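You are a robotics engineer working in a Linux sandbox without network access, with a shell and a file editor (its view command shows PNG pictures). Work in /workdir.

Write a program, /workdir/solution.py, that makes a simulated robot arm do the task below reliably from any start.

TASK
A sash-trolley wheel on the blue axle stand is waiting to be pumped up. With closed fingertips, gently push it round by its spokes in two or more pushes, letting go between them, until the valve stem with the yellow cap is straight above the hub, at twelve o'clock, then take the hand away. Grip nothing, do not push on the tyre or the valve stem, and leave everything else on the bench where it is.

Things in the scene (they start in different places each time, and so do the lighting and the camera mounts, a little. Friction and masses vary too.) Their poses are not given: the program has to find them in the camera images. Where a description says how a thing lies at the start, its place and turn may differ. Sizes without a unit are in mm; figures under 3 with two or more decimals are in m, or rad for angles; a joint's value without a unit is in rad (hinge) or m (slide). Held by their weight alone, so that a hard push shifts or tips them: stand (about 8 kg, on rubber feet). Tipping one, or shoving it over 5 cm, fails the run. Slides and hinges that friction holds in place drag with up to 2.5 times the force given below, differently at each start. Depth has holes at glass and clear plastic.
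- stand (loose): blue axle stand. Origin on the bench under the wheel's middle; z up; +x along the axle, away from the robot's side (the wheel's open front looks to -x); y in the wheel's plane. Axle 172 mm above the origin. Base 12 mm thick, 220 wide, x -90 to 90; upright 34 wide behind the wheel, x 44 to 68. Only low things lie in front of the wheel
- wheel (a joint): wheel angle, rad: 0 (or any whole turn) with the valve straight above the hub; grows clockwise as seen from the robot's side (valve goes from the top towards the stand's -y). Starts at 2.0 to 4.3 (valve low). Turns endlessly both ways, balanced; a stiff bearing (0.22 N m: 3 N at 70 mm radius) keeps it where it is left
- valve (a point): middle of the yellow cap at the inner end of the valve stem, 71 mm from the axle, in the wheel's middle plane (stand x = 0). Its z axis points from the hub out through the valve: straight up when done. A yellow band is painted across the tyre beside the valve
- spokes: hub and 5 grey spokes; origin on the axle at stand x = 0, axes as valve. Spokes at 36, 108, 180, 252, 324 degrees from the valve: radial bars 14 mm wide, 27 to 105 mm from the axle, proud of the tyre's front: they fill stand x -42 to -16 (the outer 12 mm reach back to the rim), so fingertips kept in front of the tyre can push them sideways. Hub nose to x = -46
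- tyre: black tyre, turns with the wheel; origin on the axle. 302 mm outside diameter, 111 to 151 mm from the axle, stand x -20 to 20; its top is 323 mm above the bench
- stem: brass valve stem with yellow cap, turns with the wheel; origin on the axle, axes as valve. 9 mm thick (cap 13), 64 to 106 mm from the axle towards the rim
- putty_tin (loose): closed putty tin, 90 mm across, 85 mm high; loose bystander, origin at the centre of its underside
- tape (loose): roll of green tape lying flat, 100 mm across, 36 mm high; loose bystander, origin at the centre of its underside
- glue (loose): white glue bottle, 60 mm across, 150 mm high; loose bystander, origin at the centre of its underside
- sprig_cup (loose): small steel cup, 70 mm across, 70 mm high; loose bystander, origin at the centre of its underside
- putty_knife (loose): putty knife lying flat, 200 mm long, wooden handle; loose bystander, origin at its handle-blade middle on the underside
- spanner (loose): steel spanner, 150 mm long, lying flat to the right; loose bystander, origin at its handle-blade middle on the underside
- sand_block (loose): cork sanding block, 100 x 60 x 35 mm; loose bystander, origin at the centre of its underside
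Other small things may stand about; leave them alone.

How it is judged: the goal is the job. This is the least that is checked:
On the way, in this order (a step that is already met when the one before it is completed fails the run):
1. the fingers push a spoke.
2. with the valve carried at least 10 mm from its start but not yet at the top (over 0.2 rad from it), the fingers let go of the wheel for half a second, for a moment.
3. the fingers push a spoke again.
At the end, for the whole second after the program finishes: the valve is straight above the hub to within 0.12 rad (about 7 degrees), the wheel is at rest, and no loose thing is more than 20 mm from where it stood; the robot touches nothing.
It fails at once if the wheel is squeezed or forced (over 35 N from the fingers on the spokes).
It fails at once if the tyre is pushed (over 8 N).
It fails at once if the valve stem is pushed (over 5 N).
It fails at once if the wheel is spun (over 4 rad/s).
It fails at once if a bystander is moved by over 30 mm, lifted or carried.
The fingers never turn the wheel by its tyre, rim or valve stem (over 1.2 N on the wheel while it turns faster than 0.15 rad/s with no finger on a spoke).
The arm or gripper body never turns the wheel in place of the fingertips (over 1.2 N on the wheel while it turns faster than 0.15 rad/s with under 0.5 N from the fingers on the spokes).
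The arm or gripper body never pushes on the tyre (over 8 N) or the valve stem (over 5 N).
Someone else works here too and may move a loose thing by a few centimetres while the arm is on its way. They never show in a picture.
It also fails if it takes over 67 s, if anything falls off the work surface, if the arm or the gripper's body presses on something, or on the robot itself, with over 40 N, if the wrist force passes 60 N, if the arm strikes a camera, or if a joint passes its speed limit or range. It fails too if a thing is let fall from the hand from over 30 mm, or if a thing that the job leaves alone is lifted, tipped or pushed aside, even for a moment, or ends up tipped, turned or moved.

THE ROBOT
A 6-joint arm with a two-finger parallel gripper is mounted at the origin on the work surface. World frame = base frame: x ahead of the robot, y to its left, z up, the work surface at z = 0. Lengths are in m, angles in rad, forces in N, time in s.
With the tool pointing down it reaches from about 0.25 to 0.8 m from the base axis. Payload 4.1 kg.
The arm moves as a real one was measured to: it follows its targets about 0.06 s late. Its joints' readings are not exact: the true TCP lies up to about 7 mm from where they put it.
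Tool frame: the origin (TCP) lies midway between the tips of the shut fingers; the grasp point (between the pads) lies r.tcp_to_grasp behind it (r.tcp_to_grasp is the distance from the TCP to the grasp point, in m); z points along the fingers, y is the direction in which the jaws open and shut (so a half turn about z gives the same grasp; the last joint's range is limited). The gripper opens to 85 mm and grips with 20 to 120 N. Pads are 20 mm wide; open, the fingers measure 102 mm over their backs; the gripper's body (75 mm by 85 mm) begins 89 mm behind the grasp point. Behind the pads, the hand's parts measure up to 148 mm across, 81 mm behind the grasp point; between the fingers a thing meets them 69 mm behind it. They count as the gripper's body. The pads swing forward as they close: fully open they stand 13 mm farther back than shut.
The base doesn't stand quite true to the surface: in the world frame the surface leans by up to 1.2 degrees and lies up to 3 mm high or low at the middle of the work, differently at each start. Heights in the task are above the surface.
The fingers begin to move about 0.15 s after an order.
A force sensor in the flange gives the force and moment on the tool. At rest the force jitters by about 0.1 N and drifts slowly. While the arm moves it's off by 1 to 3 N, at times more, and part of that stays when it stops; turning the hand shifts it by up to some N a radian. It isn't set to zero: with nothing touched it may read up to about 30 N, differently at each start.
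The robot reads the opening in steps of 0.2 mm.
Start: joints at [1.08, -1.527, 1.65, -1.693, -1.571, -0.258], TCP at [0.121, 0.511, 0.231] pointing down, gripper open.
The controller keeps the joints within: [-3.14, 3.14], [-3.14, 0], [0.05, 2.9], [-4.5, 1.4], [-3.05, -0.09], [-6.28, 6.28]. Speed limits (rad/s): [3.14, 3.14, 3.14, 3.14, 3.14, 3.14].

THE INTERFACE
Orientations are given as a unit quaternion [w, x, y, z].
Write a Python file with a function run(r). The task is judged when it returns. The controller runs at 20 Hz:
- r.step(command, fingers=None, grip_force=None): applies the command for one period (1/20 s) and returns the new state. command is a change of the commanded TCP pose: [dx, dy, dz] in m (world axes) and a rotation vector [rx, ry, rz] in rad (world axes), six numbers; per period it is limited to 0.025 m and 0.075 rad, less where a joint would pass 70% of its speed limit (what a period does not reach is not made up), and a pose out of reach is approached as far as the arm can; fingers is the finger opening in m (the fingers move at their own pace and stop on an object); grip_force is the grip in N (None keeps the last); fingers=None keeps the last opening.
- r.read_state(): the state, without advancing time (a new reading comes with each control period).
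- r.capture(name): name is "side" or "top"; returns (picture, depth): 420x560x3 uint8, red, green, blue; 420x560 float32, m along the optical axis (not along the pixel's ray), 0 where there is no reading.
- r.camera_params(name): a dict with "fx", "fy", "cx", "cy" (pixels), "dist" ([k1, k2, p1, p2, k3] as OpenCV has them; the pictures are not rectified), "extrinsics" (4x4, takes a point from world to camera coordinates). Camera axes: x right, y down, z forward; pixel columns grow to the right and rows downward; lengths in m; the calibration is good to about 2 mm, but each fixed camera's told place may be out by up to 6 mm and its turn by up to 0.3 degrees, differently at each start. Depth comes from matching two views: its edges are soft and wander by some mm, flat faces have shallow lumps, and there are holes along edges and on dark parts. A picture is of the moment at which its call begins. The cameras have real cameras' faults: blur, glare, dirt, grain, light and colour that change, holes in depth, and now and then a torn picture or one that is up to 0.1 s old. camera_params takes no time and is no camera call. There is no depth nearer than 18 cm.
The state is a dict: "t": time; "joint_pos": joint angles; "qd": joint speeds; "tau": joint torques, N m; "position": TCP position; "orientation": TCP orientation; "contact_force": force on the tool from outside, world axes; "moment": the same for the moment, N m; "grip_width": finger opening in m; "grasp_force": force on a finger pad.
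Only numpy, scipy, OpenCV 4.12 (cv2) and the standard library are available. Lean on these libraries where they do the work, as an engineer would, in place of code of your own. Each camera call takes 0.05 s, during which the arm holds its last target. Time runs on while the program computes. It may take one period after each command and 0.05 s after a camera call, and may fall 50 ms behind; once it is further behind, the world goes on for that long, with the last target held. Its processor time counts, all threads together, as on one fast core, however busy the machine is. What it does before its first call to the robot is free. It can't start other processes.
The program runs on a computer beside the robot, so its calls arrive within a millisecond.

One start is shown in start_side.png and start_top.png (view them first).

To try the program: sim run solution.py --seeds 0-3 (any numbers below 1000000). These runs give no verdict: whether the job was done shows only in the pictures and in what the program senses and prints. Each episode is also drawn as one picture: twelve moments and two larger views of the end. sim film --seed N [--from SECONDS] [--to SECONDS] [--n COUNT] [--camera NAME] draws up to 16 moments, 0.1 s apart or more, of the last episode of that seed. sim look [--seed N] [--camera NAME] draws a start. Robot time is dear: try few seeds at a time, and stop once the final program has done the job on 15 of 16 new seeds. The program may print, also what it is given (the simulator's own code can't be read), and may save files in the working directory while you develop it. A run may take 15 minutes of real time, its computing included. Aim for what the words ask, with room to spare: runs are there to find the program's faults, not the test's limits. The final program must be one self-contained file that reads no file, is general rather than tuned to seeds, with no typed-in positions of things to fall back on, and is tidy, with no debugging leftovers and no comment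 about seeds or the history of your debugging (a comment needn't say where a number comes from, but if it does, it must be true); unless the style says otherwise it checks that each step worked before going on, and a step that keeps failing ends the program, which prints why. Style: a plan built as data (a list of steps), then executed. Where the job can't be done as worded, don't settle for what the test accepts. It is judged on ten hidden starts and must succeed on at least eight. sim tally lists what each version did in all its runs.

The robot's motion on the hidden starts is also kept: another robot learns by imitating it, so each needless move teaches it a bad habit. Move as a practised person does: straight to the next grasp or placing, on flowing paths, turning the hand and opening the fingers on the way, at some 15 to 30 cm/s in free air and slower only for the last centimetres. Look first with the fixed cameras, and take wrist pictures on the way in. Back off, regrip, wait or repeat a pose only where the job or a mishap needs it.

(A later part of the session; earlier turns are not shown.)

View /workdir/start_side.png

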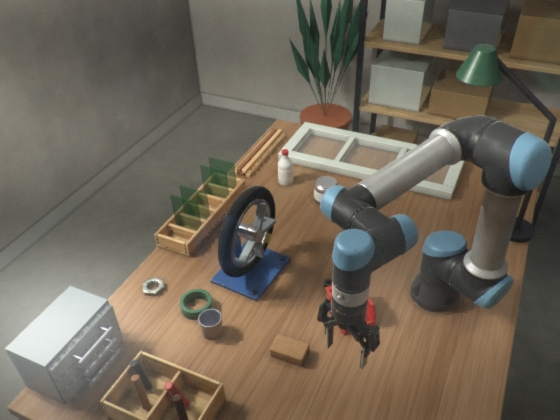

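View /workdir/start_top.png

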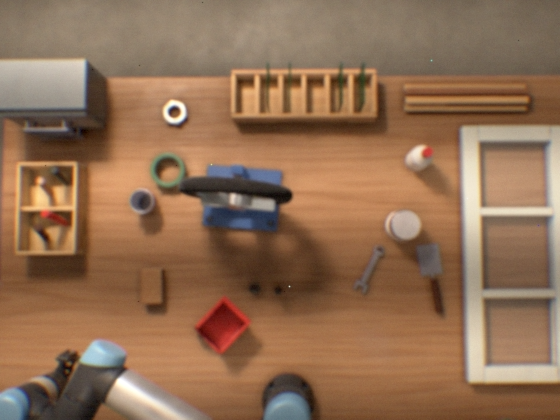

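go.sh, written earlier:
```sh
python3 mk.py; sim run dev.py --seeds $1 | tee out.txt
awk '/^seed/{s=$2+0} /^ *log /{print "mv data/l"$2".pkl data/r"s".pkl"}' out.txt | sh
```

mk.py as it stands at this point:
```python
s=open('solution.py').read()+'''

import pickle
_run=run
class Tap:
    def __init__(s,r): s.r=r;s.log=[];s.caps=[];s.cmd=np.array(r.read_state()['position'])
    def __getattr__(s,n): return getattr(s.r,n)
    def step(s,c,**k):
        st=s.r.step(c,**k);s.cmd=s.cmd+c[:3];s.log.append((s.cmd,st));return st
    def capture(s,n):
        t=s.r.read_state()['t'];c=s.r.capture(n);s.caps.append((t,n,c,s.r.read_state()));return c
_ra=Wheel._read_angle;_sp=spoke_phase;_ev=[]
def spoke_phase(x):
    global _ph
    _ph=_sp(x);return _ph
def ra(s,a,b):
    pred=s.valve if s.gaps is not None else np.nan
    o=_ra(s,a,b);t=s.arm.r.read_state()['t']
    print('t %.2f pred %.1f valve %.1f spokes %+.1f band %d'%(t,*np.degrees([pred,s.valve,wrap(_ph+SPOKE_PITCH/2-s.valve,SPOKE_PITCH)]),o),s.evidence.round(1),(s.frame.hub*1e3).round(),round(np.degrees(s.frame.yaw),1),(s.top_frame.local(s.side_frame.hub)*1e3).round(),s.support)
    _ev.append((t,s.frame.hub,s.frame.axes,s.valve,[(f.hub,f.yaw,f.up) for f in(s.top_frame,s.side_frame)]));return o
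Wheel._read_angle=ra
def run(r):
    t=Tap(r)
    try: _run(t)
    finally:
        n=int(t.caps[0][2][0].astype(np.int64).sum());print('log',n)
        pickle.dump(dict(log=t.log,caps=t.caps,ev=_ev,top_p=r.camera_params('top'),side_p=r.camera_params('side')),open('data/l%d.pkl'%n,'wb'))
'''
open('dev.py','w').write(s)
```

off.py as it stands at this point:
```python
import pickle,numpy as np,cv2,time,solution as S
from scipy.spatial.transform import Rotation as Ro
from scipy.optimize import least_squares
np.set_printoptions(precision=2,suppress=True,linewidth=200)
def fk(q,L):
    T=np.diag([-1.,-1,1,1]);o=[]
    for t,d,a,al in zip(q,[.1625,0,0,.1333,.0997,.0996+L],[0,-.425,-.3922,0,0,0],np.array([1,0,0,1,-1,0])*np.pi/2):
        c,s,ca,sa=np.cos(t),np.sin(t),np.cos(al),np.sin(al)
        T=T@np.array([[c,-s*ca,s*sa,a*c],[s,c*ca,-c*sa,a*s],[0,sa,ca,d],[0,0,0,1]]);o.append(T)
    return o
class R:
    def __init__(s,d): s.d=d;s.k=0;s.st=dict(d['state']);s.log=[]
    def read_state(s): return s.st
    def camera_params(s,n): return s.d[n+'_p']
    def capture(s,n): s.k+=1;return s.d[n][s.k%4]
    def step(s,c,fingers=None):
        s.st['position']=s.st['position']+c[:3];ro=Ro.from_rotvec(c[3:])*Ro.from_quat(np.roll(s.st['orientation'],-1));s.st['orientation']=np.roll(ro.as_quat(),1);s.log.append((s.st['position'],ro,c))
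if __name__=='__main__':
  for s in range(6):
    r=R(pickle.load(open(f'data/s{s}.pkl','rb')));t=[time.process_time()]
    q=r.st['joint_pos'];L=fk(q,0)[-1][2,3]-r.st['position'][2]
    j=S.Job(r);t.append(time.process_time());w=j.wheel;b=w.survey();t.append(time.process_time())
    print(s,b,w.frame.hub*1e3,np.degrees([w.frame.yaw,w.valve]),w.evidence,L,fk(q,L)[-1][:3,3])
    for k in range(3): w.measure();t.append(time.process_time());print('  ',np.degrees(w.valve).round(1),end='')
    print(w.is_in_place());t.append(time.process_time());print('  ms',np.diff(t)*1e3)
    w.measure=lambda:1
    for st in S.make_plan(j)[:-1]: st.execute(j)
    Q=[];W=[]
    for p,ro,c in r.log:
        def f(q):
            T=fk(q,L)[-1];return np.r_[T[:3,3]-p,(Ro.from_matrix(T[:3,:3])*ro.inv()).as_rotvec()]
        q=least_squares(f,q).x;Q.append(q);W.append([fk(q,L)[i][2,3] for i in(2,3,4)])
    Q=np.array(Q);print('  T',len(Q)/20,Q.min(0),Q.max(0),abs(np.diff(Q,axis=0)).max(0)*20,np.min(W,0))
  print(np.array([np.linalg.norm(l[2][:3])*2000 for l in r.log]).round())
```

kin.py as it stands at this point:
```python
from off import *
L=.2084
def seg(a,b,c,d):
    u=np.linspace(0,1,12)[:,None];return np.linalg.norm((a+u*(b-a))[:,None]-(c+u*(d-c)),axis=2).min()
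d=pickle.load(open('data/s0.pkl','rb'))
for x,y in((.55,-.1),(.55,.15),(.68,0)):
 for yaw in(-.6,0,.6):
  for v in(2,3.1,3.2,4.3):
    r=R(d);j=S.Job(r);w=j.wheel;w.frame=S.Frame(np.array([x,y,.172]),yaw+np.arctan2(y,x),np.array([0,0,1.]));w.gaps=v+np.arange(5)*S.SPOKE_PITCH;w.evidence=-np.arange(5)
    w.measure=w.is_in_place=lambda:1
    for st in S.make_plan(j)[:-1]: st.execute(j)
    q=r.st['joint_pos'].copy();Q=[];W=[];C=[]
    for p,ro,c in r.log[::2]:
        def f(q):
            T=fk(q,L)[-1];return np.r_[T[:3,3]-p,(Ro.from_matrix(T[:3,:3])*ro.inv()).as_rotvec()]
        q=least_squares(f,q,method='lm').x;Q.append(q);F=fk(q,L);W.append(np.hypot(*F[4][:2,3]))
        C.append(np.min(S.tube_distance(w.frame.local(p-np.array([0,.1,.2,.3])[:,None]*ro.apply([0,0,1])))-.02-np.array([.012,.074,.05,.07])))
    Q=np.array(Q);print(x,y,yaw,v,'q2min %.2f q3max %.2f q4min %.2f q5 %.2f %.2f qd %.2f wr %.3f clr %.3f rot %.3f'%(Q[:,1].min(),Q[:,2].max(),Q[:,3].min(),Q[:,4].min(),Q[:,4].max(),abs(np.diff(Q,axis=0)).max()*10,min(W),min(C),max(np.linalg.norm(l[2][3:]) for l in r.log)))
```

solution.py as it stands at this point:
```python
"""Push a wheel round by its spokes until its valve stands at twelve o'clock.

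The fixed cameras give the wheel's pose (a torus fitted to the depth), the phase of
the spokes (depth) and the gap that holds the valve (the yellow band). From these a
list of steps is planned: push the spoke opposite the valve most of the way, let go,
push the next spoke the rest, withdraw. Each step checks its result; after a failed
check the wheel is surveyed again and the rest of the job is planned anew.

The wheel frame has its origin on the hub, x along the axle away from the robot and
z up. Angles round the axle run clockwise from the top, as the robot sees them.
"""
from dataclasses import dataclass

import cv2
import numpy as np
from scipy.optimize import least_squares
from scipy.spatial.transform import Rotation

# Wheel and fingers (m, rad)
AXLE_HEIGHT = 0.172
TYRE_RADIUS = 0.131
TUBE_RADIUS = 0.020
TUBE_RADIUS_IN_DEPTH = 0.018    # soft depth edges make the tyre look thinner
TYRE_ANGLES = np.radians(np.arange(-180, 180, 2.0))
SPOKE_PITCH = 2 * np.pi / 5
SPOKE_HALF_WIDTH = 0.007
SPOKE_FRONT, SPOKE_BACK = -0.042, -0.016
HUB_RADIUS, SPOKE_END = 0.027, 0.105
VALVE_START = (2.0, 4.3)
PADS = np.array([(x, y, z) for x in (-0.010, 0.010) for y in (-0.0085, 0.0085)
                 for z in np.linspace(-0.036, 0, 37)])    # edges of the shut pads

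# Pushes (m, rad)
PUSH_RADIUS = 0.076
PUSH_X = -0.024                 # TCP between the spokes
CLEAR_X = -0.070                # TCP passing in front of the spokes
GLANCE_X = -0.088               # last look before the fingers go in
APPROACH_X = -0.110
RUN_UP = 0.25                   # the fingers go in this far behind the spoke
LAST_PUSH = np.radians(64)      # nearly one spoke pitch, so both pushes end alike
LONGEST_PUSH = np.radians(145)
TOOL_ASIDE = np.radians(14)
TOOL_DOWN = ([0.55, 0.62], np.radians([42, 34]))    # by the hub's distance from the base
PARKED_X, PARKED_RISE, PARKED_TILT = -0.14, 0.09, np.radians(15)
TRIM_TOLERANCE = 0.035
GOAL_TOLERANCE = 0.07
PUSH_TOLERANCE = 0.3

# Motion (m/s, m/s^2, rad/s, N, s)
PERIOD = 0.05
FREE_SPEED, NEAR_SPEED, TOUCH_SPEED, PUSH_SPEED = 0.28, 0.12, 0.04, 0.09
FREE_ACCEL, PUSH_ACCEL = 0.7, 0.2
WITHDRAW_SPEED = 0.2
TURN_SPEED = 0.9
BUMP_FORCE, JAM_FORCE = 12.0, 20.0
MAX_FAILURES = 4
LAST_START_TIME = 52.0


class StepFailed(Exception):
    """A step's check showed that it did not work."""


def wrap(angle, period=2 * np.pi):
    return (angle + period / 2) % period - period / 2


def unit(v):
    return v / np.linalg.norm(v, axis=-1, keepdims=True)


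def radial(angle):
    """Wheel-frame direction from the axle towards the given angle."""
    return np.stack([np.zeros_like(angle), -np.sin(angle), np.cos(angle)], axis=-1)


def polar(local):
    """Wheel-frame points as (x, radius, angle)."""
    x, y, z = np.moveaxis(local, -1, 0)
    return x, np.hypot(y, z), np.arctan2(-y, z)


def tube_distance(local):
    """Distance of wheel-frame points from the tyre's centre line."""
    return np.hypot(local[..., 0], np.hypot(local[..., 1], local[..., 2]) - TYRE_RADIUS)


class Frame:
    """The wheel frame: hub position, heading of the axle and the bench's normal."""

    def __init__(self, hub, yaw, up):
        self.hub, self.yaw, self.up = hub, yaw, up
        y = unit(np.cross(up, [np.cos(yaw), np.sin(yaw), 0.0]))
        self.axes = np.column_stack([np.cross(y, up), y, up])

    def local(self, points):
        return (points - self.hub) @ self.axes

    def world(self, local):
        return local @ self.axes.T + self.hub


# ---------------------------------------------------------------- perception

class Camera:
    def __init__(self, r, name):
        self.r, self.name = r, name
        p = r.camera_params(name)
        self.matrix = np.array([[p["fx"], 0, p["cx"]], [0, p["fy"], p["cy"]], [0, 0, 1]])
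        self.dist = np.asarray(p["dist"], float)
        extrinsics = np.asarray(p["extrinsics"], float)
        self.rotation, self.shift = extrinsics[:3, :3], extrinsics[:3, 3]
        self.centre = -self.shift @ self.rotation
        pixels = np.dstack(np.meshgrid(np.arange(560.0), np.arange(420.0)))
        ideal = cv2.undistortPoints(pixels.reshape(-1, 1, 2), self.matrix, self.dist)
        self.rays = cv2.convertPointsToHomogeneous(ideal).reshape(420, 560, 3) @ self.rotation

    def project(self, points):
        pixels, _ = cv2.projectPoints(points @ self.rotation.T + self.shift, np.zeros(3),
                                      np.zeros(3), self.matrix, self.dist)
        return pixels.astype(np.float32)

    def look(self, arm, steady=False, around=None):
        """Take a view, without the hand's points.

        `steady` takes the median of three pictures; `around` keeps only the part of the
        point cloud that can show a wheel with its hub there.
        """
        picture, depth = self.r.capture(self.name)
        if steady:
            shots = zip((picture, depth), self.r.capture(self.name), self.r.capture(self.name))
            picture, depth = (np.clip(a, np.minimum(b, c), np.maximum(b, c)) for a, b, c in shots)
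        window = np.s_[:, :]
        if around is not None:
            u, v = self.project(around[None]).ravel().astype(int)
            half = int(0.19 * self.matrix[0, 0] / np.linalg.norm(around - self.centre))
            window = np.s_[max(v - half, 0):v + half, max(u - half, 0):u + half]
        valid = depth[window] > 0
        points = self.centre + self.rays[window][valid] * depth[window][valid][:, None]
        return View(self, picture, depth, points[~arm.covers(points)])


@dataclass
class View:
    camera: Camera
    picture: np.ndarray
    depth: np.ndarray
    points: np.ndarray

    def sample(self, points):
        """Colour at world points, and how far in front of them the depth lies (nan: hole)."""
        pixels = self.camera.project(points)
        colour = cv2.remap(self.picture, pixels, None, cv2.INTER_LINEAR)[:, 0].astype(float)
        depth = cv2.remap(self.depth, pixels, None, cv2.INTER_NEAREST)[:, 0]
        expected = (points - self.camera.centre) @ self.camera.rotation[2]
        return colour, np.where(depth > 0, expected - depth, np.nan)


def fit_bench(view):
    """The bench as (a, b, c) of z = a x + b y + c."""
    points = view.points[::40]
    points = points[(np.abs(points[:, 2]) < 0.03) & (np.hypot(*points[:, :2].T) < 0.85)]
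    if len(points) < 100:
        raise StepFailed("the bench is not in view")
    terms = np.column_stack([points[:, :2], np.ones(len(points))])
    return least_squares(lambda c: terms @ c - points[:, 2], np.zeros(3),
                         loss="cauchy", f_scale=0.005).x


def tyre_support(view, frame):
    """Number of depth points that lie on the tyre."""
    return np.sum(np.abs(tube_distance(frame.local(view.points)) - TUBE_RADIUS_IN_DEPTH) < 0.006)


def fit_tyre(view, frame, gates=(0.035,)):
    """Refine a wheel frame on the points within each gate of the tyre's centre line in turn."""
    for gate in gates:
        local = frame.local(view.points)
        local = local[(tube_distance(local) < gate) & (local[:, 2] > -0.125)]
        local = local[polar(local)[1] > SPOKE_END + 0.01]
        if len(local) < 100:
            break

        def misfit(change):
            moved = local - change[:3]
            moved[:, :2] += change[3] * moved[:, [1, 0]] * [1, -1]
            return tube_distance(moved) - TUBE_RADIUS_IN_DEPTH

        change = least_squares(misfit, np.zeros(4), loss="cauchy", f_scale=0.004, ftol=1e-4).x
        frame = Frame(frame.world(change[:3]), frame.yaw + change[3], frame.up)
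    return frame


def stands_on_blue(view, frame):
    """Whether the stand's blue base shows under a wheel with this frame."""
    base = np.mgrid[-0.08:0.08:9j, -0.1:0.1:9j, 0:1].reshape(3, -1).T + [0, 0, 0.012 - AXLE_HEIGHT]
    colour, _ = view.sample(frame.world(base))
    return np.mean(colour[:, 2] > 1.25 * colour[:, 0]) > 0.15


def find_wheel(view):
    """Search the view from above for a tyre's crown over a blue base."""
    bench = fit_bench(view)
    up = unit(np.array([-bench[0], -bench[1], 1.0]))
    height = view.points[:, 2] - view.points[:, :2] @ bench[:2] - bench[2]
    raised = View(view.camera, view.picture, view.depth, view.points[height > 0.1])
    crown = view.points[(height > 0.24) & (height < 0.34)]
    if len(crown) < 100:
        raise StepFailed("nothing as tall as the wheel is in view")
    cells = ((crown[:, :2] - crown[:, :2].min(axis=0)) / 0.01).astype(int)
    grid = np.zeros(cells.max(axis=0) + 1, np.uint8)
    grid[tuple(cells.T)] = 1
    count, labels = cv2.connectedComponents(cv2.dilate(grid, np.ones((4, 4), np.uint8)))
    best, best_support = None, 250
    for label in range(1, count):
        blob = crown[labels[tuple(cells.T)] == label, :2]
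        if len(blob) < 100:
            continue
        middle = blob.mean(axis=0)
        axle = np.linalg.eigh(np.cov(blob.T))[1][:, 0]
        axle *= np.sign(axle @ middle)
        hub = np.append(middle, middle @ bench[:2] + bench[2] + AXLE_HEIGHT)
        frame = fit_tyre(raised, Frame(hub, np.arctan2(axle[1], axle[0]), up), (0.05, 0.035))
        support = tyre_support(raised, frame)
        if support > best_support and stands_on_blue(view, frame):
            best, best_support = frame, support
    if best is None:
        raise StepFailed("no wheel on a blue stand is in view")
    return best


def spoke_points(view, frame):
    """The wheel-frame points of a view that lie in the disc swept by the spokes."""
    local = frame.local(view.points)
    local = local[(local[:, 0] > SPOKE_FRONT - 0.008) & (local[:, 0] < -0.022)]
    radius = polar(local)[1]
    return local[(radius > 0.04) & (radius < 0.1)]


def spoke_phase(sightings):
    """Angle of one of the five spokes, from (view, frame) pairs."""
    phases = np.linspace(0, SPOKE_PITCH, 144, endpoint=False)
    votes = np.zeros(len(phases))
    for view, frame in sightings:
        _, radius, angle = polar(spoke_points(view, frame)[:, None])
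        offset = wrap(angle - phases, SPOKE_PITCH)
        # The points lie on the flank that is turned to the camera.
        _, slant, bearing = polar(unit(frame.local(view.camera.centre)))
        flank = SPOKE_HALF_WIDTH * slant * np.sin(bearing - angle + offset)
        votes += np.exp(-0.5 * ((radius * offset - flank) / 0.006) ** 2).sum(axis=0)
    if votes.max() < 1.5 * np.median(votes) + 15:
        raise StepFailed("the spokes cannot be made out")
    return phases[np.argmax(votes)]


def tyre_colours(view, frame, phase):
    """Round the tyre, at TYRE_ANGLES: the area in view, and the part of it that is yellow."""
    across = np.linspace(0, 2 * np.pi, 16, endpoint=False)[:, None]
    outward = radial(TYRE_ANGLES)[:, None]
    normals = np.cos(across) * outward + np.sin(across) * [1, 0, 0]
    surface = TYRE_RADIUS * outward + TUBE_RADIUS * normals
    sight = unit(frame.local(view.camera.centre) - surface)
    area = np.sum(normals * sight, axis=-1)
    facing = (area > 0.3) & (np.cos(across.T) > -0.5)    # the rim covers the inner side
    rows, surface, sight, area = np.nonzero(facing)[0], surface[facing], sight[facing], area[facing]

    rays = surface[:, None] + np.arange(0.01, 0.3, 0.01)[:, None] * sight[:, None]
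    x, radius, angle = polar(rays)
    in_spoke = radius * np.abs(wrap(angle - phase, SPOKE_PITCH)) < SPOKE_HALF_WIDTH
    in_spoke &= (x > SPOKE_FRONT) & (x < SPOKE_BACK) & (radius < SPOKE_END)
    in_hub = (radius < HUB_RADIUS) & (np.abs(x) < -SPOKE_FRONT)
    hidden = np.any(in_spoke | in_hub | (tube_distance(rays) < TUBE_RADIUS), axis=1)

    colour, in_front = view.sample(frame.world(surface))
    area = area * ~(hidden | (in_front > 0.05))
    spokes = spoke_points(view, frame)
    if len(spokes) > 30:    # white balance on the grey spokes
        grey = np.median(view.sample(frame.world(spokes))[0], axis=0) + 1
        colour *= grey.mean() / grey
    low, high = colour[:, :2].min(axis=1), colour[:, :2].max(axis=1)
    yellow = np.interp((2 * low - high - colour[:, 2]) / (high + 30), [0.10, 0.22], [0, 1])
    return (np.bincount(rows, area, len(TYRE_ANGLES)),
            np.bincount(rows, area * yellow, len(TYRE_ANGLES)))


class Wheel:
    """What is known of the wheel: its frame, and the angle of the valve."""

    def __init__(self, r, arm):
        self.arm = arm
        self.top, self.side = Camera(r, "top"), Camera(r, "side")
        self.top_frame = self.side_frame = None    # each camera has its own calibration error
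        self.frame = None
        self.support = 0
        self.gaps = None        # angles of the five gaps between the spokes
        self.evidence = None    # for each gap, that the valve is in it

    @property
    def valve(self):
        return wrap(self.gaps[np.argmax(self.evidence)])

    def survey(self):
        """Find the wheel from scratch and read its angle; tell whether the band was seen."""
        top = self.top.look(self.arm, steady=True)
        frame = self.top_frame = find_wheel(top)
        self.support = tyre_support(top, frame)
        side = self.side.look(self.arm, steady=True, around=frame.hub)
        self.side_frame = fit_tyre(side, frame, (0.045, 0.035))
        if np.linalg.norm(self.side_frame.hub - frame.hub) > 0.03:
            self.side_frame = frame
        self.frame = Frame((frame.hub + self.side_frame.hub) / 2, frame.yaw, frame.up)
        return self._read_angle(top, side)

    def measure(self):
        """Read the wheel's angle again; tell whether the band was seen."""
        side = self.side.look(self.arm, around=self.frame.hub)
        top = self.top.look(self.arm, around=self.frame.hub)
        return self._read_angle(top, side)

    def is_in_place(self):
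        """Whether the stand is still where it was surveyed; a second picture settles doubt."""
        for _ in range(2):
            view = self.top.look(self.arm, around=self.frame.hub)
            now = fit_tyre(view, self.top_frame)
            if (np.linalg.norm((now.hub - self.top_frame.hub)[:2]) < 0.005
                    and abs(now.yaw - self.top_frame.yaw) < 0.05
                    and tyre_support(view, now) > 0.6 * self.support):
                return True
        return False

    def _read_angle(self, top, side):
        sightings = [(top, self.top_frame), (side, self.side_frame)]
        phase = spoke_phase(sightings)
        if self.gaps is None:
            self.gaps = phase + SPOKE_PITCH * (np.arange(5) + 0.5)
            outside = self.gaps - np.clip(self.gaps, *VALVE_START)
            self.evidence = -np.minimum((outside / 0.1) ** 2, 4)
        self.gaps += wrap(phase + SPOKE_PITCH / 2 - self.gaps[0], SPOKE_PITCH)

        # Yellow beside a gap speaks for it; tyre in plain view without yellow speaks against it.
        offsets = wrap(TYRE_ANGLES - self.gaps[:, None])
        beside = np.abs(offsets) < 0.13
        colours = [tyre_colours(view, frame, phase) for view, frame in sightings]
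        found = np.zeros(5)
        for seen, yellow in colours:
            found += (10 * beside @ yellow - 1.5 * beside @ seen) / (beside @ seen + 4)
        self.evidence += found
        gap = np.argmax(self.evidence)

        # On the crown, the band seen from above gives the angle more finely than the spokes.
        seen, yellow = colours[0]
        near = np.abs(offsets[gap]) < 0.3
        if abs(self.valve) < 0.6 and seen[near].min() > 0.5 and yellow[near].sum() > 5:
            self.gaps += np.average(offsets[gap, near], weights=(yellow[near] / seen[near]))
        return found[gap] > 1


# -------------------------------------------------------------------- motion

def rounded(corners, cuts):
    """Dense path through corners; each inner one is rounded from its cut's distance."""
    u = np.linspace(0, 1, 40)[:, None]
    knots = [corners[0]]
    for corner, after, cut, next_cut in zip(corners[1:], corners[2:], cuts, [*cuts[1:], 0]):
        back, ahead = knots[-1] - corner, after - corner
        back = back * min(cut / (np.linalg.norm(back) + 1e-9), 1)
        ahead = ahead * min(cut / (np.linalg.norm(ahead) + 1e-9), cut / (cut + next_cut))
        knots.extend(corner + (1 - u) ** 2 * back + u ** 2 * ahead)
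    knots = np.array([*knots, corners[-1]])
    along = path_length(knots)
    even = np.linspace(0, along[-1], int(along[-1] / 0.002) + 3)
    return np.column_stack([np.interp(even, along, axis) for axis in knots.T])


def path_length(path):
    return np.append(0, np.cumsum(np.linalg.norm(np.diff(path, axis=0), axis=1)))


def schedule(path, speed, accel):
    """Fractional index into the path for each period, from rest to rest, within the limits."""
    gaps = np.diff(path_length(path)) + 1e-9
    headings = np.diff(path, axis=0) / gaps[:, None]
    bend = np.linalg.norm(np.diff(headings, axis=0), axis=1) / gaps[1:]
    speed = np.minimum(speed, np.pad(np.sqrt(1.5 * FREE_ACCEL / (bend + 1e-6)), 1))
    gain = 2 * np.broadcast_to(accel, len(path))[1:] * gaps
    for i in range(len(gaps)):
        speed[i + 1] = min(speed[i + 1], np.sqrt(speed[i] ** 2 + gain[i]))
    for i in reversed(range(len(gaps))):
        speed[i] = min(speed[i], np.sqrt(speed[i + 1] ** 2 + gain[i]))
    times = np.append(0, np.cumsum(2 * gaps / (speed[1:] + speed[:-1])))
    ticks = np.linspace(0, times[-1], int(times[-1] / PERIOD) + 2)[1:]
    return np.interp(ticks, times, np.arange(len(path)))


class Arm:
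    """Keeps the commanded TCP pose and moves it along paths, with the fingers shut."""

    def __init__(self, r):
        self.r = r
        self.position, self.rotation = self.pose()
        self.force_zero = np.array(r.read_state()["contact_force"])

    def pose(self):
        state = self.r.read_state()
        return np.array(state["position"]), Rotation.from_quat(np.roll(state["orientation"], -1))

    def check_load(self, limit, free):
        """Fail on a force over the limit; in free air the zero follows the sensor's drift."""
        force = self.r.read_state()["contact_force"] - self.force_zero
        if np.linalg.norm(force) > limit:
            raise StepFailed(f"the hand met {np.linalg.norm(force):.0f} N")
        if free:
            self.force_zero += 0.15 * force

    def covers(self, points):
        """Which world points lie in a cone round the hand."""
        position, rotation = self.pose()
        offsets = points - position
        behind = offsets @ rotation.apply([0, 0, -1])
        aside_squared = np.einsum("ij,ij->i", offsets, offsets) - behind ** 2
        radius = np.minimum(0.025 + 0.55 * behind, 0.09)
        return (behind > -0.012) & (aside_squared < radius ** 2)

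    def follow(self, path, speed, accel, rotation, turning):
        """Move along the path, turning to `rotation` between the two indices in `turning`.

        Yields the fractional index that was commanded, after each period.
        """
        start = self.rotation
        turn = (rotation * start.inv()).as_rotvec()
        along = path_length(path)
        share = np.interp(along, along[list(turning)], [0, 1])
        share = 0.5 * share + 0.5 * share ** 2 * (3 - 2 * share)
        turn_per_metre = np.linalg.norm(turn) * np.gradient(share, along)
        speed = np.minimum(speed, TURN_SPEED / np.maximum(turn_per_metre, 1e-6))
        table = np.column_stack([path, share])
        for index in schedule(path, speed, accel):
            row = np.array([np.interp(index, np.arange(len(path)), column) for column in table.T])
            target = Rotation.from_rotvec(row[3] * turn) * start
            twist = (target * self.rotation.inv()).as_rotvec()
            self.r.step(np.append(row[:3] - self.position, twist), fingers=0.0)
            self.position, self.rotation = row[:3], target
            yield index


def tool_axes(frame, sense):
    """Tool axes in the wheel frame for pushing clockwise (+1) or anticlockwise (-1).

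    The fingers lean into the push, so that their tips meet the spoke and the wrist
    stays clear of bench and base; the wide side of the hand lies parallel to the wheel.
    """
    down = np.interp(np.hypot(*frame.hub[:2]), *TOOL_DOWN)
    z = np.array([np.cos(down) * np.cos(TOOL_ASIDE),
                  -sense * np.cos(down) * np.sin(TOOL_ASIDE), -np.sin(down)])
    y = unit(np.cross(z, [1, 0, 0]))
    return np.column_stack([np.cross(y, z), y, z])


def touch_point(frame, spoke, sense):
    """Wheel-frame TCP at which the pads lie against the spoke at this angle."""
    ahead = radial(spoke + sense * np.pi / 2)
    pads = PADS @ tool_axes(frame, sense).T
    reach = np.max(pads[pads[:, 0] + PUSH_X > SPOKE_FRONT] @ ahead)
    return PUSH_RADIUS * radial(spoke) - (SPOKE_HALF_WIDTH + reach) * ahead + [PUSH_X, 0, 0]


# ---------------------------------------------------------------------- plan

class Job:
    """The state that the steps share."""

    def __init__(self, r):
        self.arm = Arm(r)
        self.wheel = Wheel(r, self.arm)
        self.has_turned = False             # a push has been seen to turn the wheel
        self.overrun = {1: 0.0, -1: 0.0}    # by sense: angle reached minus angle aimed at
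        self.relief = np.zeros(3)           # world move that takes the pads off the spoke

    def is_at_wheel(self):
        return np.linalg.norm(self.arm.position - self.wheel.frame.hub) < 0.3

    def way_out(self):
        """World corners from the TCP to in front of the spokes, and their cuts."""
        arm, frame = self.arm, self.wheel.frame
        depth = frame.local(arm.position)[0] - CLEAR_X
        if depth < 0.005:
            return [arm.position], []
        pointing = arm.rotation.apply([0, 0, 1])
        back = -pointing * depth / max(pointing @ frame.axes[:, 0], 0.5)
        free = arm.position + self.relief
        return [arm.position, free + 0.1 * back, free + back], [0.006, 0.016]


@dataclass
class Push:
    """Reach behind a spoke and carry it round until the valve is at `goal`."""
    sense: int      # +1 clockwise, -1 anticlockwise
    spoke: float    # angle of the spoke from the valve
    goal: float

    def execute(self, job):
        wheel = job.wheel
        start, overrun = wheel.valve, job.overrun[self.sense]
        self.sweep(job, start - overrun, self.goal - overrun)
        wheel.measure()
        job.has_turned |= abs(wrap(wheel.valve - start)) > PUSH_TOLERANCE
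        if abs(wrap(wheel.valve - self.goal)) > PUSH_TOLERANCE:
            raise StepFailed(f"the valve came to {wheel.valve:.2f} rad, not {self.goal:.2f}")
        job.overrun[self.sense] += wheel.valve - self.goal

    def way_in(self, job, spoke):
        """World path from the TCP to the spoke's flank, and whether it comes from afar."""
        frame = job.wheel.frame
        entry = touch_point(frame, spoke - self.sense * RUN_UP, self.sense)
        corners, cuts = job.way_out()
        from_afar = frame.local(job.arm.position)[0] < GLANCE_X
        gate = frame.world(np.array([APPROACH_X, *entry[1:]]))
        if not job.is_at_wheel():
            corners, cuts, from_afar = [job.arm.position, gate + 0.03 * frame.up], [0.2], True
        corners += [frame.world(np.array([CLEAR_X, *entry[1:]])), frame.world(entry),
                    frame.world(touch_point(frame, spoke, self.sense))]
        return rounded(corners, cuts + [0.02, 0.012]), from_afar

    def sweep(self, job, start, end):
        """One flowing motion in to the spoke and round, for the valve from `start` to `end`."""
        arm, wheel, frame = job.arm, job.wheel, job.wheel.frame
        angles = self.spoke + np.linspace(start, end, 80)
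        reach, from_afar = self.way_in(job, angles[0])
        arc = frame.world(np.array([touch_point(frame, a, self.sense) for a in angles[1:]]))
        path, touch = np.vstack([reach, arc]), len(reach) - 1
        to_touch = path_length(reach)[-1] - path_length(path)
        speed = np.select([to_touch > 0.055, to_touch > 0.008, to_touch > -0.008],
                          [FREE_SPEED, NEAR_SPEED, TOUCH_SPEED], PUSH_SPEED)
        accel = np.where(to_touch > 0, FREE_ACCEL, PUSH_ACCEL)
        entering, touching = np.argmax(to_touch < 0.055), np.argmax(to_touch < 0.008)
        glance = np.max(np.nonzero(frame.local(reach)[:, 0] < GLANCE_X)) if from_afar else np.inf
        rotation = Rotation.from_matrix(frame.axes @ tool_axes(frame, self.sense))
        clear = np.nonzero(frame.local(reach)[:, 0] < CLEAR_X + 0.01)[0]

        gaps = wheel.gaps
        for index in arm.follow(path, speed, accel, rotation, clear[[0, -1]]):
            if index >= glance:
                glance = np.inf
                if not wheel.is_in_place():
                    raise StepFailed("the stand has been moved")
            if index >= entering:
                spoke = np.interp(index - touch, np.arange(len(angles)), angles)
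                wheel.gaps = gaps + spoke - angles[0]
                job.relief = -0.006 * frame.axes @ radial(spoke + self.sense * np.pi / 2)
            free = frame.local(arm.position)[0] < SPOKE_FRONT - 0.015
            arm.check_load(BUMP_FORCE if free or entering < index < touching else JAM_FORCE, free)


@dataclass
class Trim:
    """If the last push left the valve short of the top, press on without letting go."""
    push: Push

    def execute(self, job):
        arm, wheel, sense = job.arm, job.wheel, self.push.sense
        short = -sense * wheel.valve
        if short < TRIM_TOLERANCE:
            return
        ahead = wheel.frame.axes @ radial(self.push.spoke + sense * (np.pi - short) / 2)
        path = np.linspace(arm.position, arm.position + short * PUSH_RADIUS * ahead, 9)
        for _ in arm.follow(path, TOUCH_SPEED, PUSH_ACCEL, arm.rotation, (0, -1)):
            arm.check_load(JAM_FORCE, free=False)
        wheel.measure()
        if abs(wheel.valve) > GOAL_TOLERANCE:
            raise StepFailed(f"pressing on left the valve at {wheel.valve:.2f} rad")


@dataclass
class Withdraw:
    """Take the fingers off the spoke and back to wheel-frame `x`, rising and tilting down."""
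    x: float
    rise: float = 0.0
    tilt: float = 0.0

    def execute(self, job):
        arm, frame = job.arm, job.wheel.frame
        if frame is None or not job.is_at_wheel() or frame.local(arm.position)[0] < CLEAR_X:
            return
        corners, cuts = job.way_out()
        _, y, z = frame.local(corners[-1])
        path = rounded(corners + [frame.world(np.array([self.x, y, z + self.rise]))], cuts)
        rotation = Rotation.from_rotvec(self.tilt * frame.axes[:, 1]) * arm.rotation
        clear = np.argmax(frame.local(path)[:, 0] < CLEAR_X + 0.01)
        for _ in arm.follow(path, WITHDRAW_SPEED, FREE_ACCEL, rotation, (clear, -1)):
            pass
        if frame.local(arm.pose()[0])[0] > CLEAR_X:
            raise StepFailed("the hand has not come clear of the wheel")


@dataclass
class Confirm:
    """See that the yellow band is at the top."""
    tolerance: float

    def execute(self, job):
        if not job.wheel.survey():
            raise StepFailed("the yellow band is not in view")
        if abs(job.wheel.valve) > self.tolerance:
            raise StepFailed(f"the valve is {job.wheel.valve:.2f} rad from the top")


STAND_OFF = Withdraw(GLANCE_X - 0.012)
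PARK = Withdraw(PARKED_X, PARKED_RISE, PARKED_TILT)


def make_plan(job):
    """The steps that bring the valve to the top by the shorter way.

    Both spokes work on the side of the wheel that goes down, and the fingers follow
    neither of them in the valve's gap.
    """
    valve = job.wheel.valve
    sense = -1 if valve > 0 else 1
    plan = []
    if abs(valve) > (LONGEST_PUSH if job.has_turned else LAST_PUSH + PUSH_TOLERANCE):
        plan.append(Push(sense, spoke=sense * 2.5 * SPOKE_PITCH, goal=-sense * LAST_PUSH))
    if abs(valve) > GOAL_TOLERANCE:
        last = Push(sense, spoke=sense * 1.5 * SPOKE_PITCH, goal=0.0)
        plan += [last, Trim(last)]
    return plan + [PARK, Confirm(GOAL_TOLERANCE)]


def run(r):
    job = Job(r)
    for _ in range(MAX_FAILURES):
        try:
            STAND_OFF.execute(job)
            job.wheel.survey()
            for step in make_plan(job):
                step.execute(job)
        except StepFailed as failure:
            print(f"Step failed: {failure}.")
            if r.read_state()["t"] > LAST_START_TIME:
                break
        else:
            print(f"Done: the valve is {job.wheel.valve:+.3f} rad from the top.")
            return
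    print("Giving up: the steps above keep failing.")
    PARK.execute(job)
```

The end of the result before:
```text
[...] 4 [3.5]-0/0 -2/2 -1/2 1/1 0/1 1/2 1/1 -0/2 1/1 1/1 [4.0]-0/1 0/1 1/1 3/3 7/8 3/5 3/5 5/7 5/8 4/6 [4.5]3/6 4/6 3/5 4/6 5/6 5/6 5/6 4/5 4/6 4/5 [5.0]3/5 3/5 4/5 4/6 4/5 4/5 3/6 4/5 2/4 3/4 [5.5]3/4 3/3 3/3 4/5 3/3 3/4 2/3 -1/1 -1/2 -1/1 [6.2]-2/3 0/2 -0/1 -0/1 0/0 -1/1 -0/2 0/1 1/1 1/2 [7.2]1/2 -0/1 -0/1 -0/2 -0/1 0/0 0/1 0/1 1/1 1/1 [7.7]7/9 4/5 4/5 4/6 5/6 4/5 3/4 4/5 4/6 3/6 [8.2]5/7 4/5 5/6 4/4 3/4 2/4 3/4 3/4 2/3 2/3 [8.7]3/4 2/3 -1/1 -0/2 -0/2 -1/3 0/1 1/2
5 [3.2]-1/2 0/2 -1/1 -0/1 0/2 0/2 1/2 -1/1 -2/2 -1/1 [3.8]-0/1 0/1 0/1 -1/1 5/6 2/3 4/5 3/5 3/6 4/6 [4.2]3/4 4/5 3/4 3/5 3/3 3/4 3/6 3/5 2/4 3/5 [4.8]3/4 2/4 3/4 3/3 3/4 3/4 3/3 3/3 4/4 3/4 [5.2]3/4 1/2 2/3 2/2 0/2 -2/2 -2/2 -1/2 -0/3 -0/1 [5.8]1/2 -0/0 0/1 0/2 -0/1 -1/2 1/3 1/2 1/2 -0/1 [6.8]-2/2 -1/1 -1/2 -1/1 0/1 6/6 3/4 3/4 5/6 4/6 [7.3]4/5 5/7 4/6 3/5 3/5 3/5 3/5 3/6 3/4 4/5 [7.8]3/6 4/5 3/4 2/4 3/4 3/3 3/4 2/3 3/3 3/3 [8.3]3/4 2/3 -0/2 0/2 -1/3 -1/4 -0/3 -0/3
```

```bash
cd /workdir; python3 - <<'E'
s=open('solution.py').read()
def rep(a,b):
    global s
    assert a in s,a
    s=s.replace(a,b)
def between(a,b,new):
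    global s
    s=s[:s.index(a)]+new+(s[s.index(b):] if b else '')
between('GLANCE_X =','RUN_UP =','''GLANCES_X = (-0.095, -0.064)    # looks on the way in, in case the stand has been moved
APPROACH_X = -0.110
''')
rep('PARKED_X, PARKED_RISE, PARKED_TILT = -0.14, 0.09, np.radians(15)\n','AIM_SHORT = 0.08                # of the top, when no earlier push has shown the overrun\n')
rep('STAND_OFF = Withdraw(GLANCE_X - 0.012)','STAND_OFF = Withdraw(x=-0.1)')
rep('Withdraw(PARKED_X, PARKED_RISE, PARKED_TILT)','Withdraw(x=-0.14, rise=0.09, tilt=np.radians(15))')
rep('# Motion (m/s,','# Motion (m, m/s,')
rep('FREE_ACCEL, PUSH_ACCEL = 0.7','NEAR_ZONE, TOUCH_ZONE = 0.055, 0.008    # along the path, from where the pads meet the spoke\nFREE_ACCEL, PUSH_ACCEL = 0.7')
rep('MAX_FAILURES = 4','MAX_FAILURES = 5')
rep('''def wrap(''','''class StandMoved(StepFailed):
    """The stand is no longer where the plan took it to be."""

    def __init__(self):
        super().__init__("the stand has been moved")


def wrap(''')
between('    def measure(self)','    def _read_angle','''    def measure(self):
        """Read the wheel's angle again."""
        side = self.side.look(self.arm, around=self.frame.hub)
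        self._read_angle(self.glance(), side)

    def glance(self):
        """A view from above that shows the stand in its place; a second picture settles doubt."""
        for _ in range(2):
            view = self.top.look(self.arm, around=self.frame.hub)
            now = fit_tyre(view, self.top_frame)
            if (np.linalg.norm((now.hub - self.top_frame.hub)[:2]) < 0.005
                    and abs(now.yaw - self.top_frame.yaw) < 0.05
                    and tyre_support(view, now) > 0.6 * self.support):
                return view
        raise StandMoved()

''')
rep('''"""Fail on a force over the limit; in free air the zero follows the sensor's drift."""''','''"""The force on the hand, if within the limit. In free air the zero follows the drift."""''')
rep('''            self.force_zero += 0.15 * force
''','''            self.force_zero += 0.15 * force
        return force
''')
between('        self.has_turned = False','    def is_at_wheel','''        self.overrun = {}            # by sense: angle reached minus angle aimed at
        self.relief = np.zeros(3)    # world move that takes the pads off the spoke

''')
between('@dataclass\nclass Push','@dataclass\nclass Withdraw','''class Feel:
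    """Watches the force during a push for signs that the spoke is not where it should be."""

    def __init__(self):
        self.force = np.zeros(3)
        self.slack = 0    # periods in a row without the spoke's resistance
        self.quiet = 0    # periods until the next report

    def is_odd(self, force, ahead, to_touch):
        jolt = np.linalg.norm(force - self.force)
        self.force = force
        self.slack = self.slack + 1 if -force @ ahead < 1.3 else 0
        self.quiet -= 1
        early = TOUCH_ZONE < to_touch < NEAR_ZONE and np.linalg.norm(force) > 5
        upset = to_touch < -1.5 * TOUCH_ZONE and (jolt > 6 or self.slack >= 2)
        if (early or upset) and self.quiet <= 0:
            self.quiet = 6
            return True
        return False


@dataclass
class Push:
    """Reach behind a spoke and carry it round until the valve is at `goal`."""
    sense: int      # +1 clockwise, -1 anticlockwise
    spoke: float    # angle of the spoke from the valve
    goal: float

    def execute(self, job):
        wheel = job.wheel
        overrun = job.overrun.get(self.sense, 0.0)
        aim = self.goal - overrun
        if self.goal == 0 and self.sense not in job.overrun:
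            aim = np.clip(0.7 * wheel.valve, -AIM_SHORT, AIM_SHORT)
        self.sweep(job, self.spoke + np.linspace(wheel.valve - overrun, aim, 80))
        wheel.measure()
        if abs(wheel.valve - self.goal) > PUSH_TOLERANCE:
            raise StepFailed(f"the valve came to {wheel.valve:.2f} rad, not {self.goal:.2f}")
        job.overrun[self.sense] = wheel.valve - aim

    def way_in(self, job, spoke):
        """World path from the TCP to the flank of the spoke at this angle."""
        frame = job.wheel.frame
        entry = touch_point(frame, spoke - self.sense * RUN_UP, self.sense)
        if job.is_at_wheel():
            corners, cuts = job.way_out()
        else:
            gate = frame.world(np.array([APPROACH_X, entry[1], entry[2] + 0.03]))
            corners, cuts = [job.arm.position, gate], [0.2]
        inward = np.array([[CLEAR_X, *entry[1:]], entry, touch_point(frame, spoke, self.sense)])
        return rounded([*corners, *frame.world(inward)], [*cuts, 0.02, 0.012])

    def sweep(self, job, angles):
        """One flowing motion in to the spoke and round with it through the angles."""
        arm, wheel, frame = job.arm, job.wheel, job.wheel.frame
        reach = self.way_in(job, angles[0])
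        arc = frame.world(np.array([touch_point(frame, a, self.sense) for a in angles[1:]]))
        path, touch = np.vstack([reach, arc]), len(reach) - 1
        to_touch = path_length(reach)[-1] - path_length(path)
        zones = [to_touch > NEAR_ZONE, to_touch > TOUCH_ZONE, to_touch > -TOUCH_ZONE]
        speed = np.select(zones, [FREE_SPEED, NEAR_SPEED, TOUCH_SPEED], PUSH_SPEED)
        accel = np.where(to_touch > 0, FREE_ACCEL, PUSH_ACCEL)
        x = frame.local(path)[:, 0]
        free = x < CLEAR_X + 0.012
        limit = np.where(free | (zones[1] & ~zones[0]), BUMP_FORCE, JAM_FORCE)
        glances = [np.flatnonzero(x < mark)[-1] for mark in GLANCES_X if x.min() < mark]
        rotation = Rotation.from_matrix(frame.axes @ tool_axes(frame, self.sense))
        turning = np.flatnonzero(x < max(x.min(), CLEAR_X) + 0.01)[[0, -1]]

        gaps, feel, before = wheel.gaps, Feel(), 0
        for index in arm.follow(path, speed, accel, rotation, turning):
            spoke = angles[max(index - touch, 0)]
            ahead = frame.axes @ radial(spoke + self.sense * np.pi / 2)
            if to_touch[index] < NEAR_ZONE:
                wheel.gaps, job.relief = gaps + spoke - angles[0], -0.006 * ahead
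            force = arm.check_load(limit[index], free[index])
            if (feel.is_odd(force, ahead, to_touch[index])
                    or any(before < mark <= index for mark in glances)):
                wheel.glance()
            before = index


@dataclass
class Trim:
    """If the last push left the valve short of the top, press on without letting go."""
    push: Push

    def execute(self, job):
        arm, wheel, sense = job.arm, job.wheel, self.push.sense
        for _ in range(2):
            short = -sense * wheel.valve
            if short < TRIM_TOLERANCE:
                break
            ahead = wheel.frame.axes @ radial(self.push.spoke + sense * (np.pi - short) / 2)
            path = np.linspace(arm.position, arm.position + short * PUSH_RADIUS * ahead, 9)
            for _ in arm.follow(path, TOUCH_SPEED, PUSH_ACCEL, arm.rotation, (0, -1)):
                arm.check_load(JAM_FORCE, free=False)
            wheel.measure()
        if abs(wheel.valve) > GOAL_TOLERANCE:
            raise StepFailed(f"the push left the valve {wheel.valve:.2f} rad from the top")


''')
rep('Yields the fractional index that was commanded, after each period.','Yields the index nearest to the commanded point, after each period.')
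rep('            yield index','            yield round(index)')
rep('if job.has_turned else','if sense in job.overrun else')
between('def run(r)',None,'''def run(r):
    job = Job(r)
    for _ in range(MAX_FAILURES):
        try:
            job.wheel.survey()
            for step in make_plan(job):
                step.execute(job)
        except StepFailed as failure:
            print(f"Step failed: {failure}.")
            if not isinstance(failure, StandMoved):
                STAND_OFF.move(job)
            if r.read_state()["t"] > LAST_START_TIME:
                break
        else:
            print(f"Done: the valve is {job.wheel.valve:+.3f} rad from the top.")
            return
    print("Giving up: the steps above keep failing.")
    PARK.move(job)
''')
rep('''    def execute(self, job):
        arm, frame = job.arm, job.wheel.frame
        if frame is None or not job.is_at_wheel() or frame.local(arm.position)[0] < CLEAR_X:
            return
''','''    def execute(self, job):
        self.move(job)
        if job.wheel.frame.local(job.arm.pose()[0])[0] > CLEAR_X:
            raise StepFailed("the hand has not come clear of the wheel")

    def move(self, job):
        arm, frame = job.arm, job.wheel.frame
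        if frame is None or not job.is_at_wheel() or frame.local(arm.position)[0] < self.x + 0.02:
            return
''')
rep('''            pass
        if frame.local(arm.pose()[0])[0] > CLEAR_X:
            raise StepFailed("the hand has not come clear of the wheel")
''','''            pass
''')
open('solution.py','w').write(s)
m=open('mk.py').read().replace("Wheel._read_angle=ra","""Wheel._read_angle=ra
_io=Feel.is_odd
def io(s,f,a,t):
    o=_io(s,f,a,t)
    if o: print('odd',f.round(1),round(t,3),s.slack)
    return o
Feel.is_odd=io""")
open('mk.py','w').write(m)
E
sed -i 's/w.is_in_place()/bool(w.glance())/' off.py; sed -i 's/w.is_in_place/w.glance/' kin.py; python3 off.py | grep ' T ' && sh go.sh 2 | grep -v drawn && sh go.sh 6-11 | grep -v drawn
```

```text
  T 9.45 [-0.19 -2.06  1.65 -3.33 -2.17 -1.83] [ 1.08 -1.53  2.48 -1.69 -1.57 -1.35] [0.47 0.76 0.57 1.62 0.36 0.37] [0.27 0.27 0.35]
  T 9.1 [-0.13 -1.94  1.65 -3.51 -1.76 -2.08] [ 1.08 -1.33  2.38 -1.69 -1.54 -1.83] [0.52 0.81 0.45 1.53 0.35 0.25] [0.25 0.25 0.33]
  T 9.15 [-0.19 -2.03  1.65 -3.56 -1.96 -1.86] [ 1.08 -1.4   2.48 -1.69 -1.57 -1.69] [0.5  0.9  0.48 1.65 0.39 0.29] [0.25 0.25 0.33]
  T 9.1 [-0.88 -2.31  1.65 -2.83 -1.57 -2.81] [ 1.08 -1.53  2.44 -1.64 -0.61 -1.83] [1.4  0.82 0.62 1.61 0.71 0.87] [0.3  0.3  0.34]
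  T 9.45 [-0.12 -2.09  1.65 -3.45 -1.93 -1.83] [ 1.08 -1.24  2.38 -1.69 -1.57 -0.74] [0.55 0.67 0.55 1.4  0.25 0.49] [0.24 0.24 0.32]
  T 9.1 [-0.91 -2.49  1.65 -3.15 -1.57 -2.44] [ 1.08 -1.53  2.57 -1.69 -0.79 -1.77] [1.49 1.08 0.68 1.75 0.72 0.69] [0.28 0.28 0.35]
seed 2: ran (12.08 s, 0.23 s of it while the program computed)
  peaks (forces smoothed over 0.04 s; joint_speed as a share of its limit): {'wrist_N': 10.88, 'joint_speed': 0.51}; upsets: ['stand was moved 19 mm at 5.1 s']
  printed:
    t 0.36 pred nan valve -161.0 spokes +0.0 band 1 [-6.1 -1.1  2.3 -5.3 -6.7] [625.  44. 174.] -8.7 [ 0.  7. -4.] 1406
    odd [-2.5  4.1 12.9] -0.112 0
    Step failed: the stand has been moved.
    t 5.58 pred -78.7 valve -79.0 spokes +0.0 band 1 [-7.2 -2.2  9.6 -8.  -8.8] [642.  37. 175.] -9.1 [ 1.  6. -4.] 1651
    t 8.68 pred -4.6 valve -5.8 spokes -0.7 band 1 [-8.2 -3.5 24.3 -9.5 -9.8] [642.  37. 175.] -9.1 [ 1.  6. -4.] 1651
    t 9.18 pred -5.8 valve -0.4 spokes -1.1 band 1 [ -9.3  -4.8  38.1 -10.6 -10.8] [642.  37. 175.] -9.1 [ 1.  6. -4.] 1651
    t 10.72 pred -0.4 valve -0.0 spokes -0.5 band 1 [-10.4  -6.2  52.4 -12.2 -11.9] [641.  36. 175.] -9.1 [ 2.  5. -3.] 1579
    Done: the valve is -0.000 rad from the top.
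    log 63861261
1 run
seed 6: ran (11.82 s, 0.12 s of it while the program computed)
  peaks (forces smoothed over 0.04 s; joint_speed as a share of its limit): {'wrist_N': 9.1, 'joint_speed': 0.51}
  printed:
    t 0.42 pred nan valve 174.0 spokes -0.0 band 1 [-5.   3.1 -1.2 -6.6 -6.3] [552.  38. 181.] -1.7 [-1.  9.  4.] 1408
    t 5.92 pred 64.0 valve 72.0 spokes +0.0 band 1 [-7.6 10.3 -1.9 -7.5 -7.6] [552.  38. 181.] -1.7 [-1.  9.  4.] 1408
    t 9.02 pred 0.0 valve -2.4 spokes +0.9 band 1 [-8.9 25.  -3.4 -8.3 -8.5] [552.  38. 181.] -1.7 [-1.  9.  4.] 1408
    t 10.52 pred -2.4 valve -2.8 spokes +0.3 band 1 [-10.2  39.8  -5.   -9.3  -9.4] [551.  37. 181.] -1.9 [-1.  8.  4.] 1394
    Done: the valve is -0.049 rad from the top.
    log 63471545
seed 7: ran (11.29 s, 0.14 s of it while the program computed)
  peaks (forces smoothed over 0.04 s; joint_speed as a share of its limit): {'wrist_N': 5.29, 'joint_speed': 0.52}
  printed:
    t 0.36 pred nan valve -155.0 spokes +0.0 band 1 [-6.2 -1.   4.9 -5.3 -6.6] [623. 152. 176.] 2.9 [5. 4. 0.] 1567
    t 5.41 pred -64.0 valve -65.5 spokes +0.0 band 1 [-7.1 -2.  14.8 -7.9 -7.9] [623. 152. 176.] 2.9 [5. 4. 0.] 1567
    t 8.41 pred 0.0 valve 0.6 spokes -0.1 band 1 [-8.  -3.3 29.3 -9.7 -8.9] [623. 152. 176.] 2.9 [5. 4. 0.] 1567
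    t 9.91 pred 0.6 valve 1.1 spokes +0.4 band 1 [ -8.9  -4.6  44.1 -11.4  -9.8] [623. 153. 176.] 3.5 [ 5.  4. -0.] 1607
    Done: the valve is +0.020 rad from the top.
    log 69016969
seed 8: ran (11.95 s, 0.2 s of it while the program computed)
  peaks (forces smoothed over 0.04 s; joint_speed as a share of its limit): {'wrist_N': 15.6, 'joint_speed': 0.46}; upsets: ['stand was moved 16 mm at 4.5 s']
  printed:
    t 0.36 pred nan valve 126.0 spokes +0.0 band 1 [-6.2  4.  -0.9 -5.3 -6.6] [648. 202. 175.] 3.8 [-7. -1. -1.] 1700
    Step failed: the hand met 21 N.
    t 5.62 pred 72.6 valve 71.5 spokes -0.0 band 1 [-8.8 13.2 -1.9 -6.2 -8. ] [656. 214. 175.] 4.0 [-7. -1. -0.] 1705
    odd [-1.2 -5.6  4.2] -0.014 0
    t 8.47 pred 4.6 valve 7.6 spokes -1.1 band 1 [-10.3  28.   -3.4  -7.1  -8.9] [656. 214. 175.] 4.0 [-7. -1. -0.] 1705
    t 9.07 pred 7.6 valve -0.8 spokes -0.7 band 1 [-11.6  42.9  -5.4  -7.4  -9.8] [656. 214. 175.] 4.0 [-7. -1. -0.] 1705
    t 10.57 pred -0.8 valve -1.3 spokes -0.7 band 1 [-12.9  57.8  -7.4  -8.4 -10.7] [656. 214. 175.] 3.7 [-7.  0. -1.] 1704
    Done: the valve is -0.023 rad from the top.
    log 52426669
seed 9: ran (13.59 s, 0.24 s of it while the program computed)
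  peaks (forces smoothed over 0.04 s; joint_speed as a share of its limit): {'wrist_N': 8.91, 'joint_speed': 0.54}; upsets: ['stand was moved 22 mm at 5.0 s']
  printed:
    t 0.37 pred nan valve 139.0 spokes +0.0 band 0 [-5.8  0.9 -0.9 -5.5 -6.6] [671.  -9. 160.] 2.7 [ -5.   9. -12.] 1601
    odd [ 0.7 -0.2  1. ] -0.073 1
    Step failed: the stand has been moved.
    t 5.42 pred 85.8 valve 83.5 spokes +0.0 band 0 [-8.3  0.1 -1.8 -6.5 -9.1] [651. -19. 161.] 2.2 [ -4.   8. -13.] 1677
    t 7.72 pred 64.0 valve 60.5 spokes +0.0 band 1 [-10.9   3.   -2.7  -7.3 -10.4] [651. -19. 161.] 2.2 [ -4.   8. -13.] 1677
    t 10.67 pred 0.0 valve -2.3 spokes +0.3 band 1 [-12.5  16.   -3.9  -8.1 -11.2] [651. -19. 161.] 2.2 [ -4.   8. -13.] 1677
    t 12.22 pred -2.3 valve -2.4 spokes +0.4 band 1 [-14.1  29.5  -5.2  -9.1 -12.1] [651. -19. 161.] 2.2 [ -5.   9. -11.] 1692
    Done: the valve is -0.042 rad from the top.
    log 114413914
seed 10: ran (11.75 s)
  peaks (forces smoothed over 0.04 s; joint_speed as a share of its limit): {'wrist_N': 9.56, 'joint_speed': 0.52}
  printed:
    t 0.30 pred nan valve 151.0 spokes +0.0 band 1 [-5.2  6.3 -1.2 -6.4 -6.7] [ 610. -137.  166.] -24.5 [-0. -2. -3.] 1540
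    t 5.95 pred 64.0 valve 62.5 spokes +0.0 band 1 [-7.8 17.  -1.5 -7.5 -8. ] [ 610. -137.  166.] -24.5 [-0. -2. -3.] 1540
    t 8.95 pred 0.0 valve -1.0 spokes +1.0 band 1 [-9.7 31.9 -2.7 -8.3 -9.1] [ 610. -137.  166.] -24.5 [-0. -2. -3.] 1540
    t 10.45 pred -1.0 valve -1.5 spokes +0.5 band 1 [-11.6  46.9  -3.1  -9.4 -10.3] [ 609. -137.  166.] -24.8 [-1. -1. -3.] 1541
    Done: the valve is -0.026 rad from the top.
    log 78582914
seed 11: ran (11.72 s, 0.12 s of it while the program computed)
  peaks (forces smoothed over 0.04 s; joint_speed as a share of its limit): {'wrist_N': 11.46, 'joint_speed': 0.53}
  printed:
    t 0.37 pred nan valve 169.5 spokes +0.0 band 1 [-4.9  2.6 -1.1 -6.6 -6.4] [541.  -5. 173.] 0.0 [14.  3.  3.] 1527
    t 5.87 pred 64.0 valve 65.0 spokes +0.0 band 1 [-7.5  7.8 -1.5 -7.5 -7.7] [541.  -5. 173.] 0.0 [14.  3.  3.] 1527
    t 8.87 pred 0.0 valve 2.0 spokes -1.0 band 1 [-9.3 22.3 -2.6 -8.5 -8.6] [541.  -5. 173.] 0.0 [14.  3.  3.] 1527
    t 10.37 pred 2.0 valve 1.8 spokes -0.8 band 1 [-11.1  37.2  -3.8  -9.5  -9.5] [542.  -4. 173.] -0.2 [13.  4.  3.] 1544
    Done: the valve is +0.032 rad from the top.
    log 124552834
6 run
```

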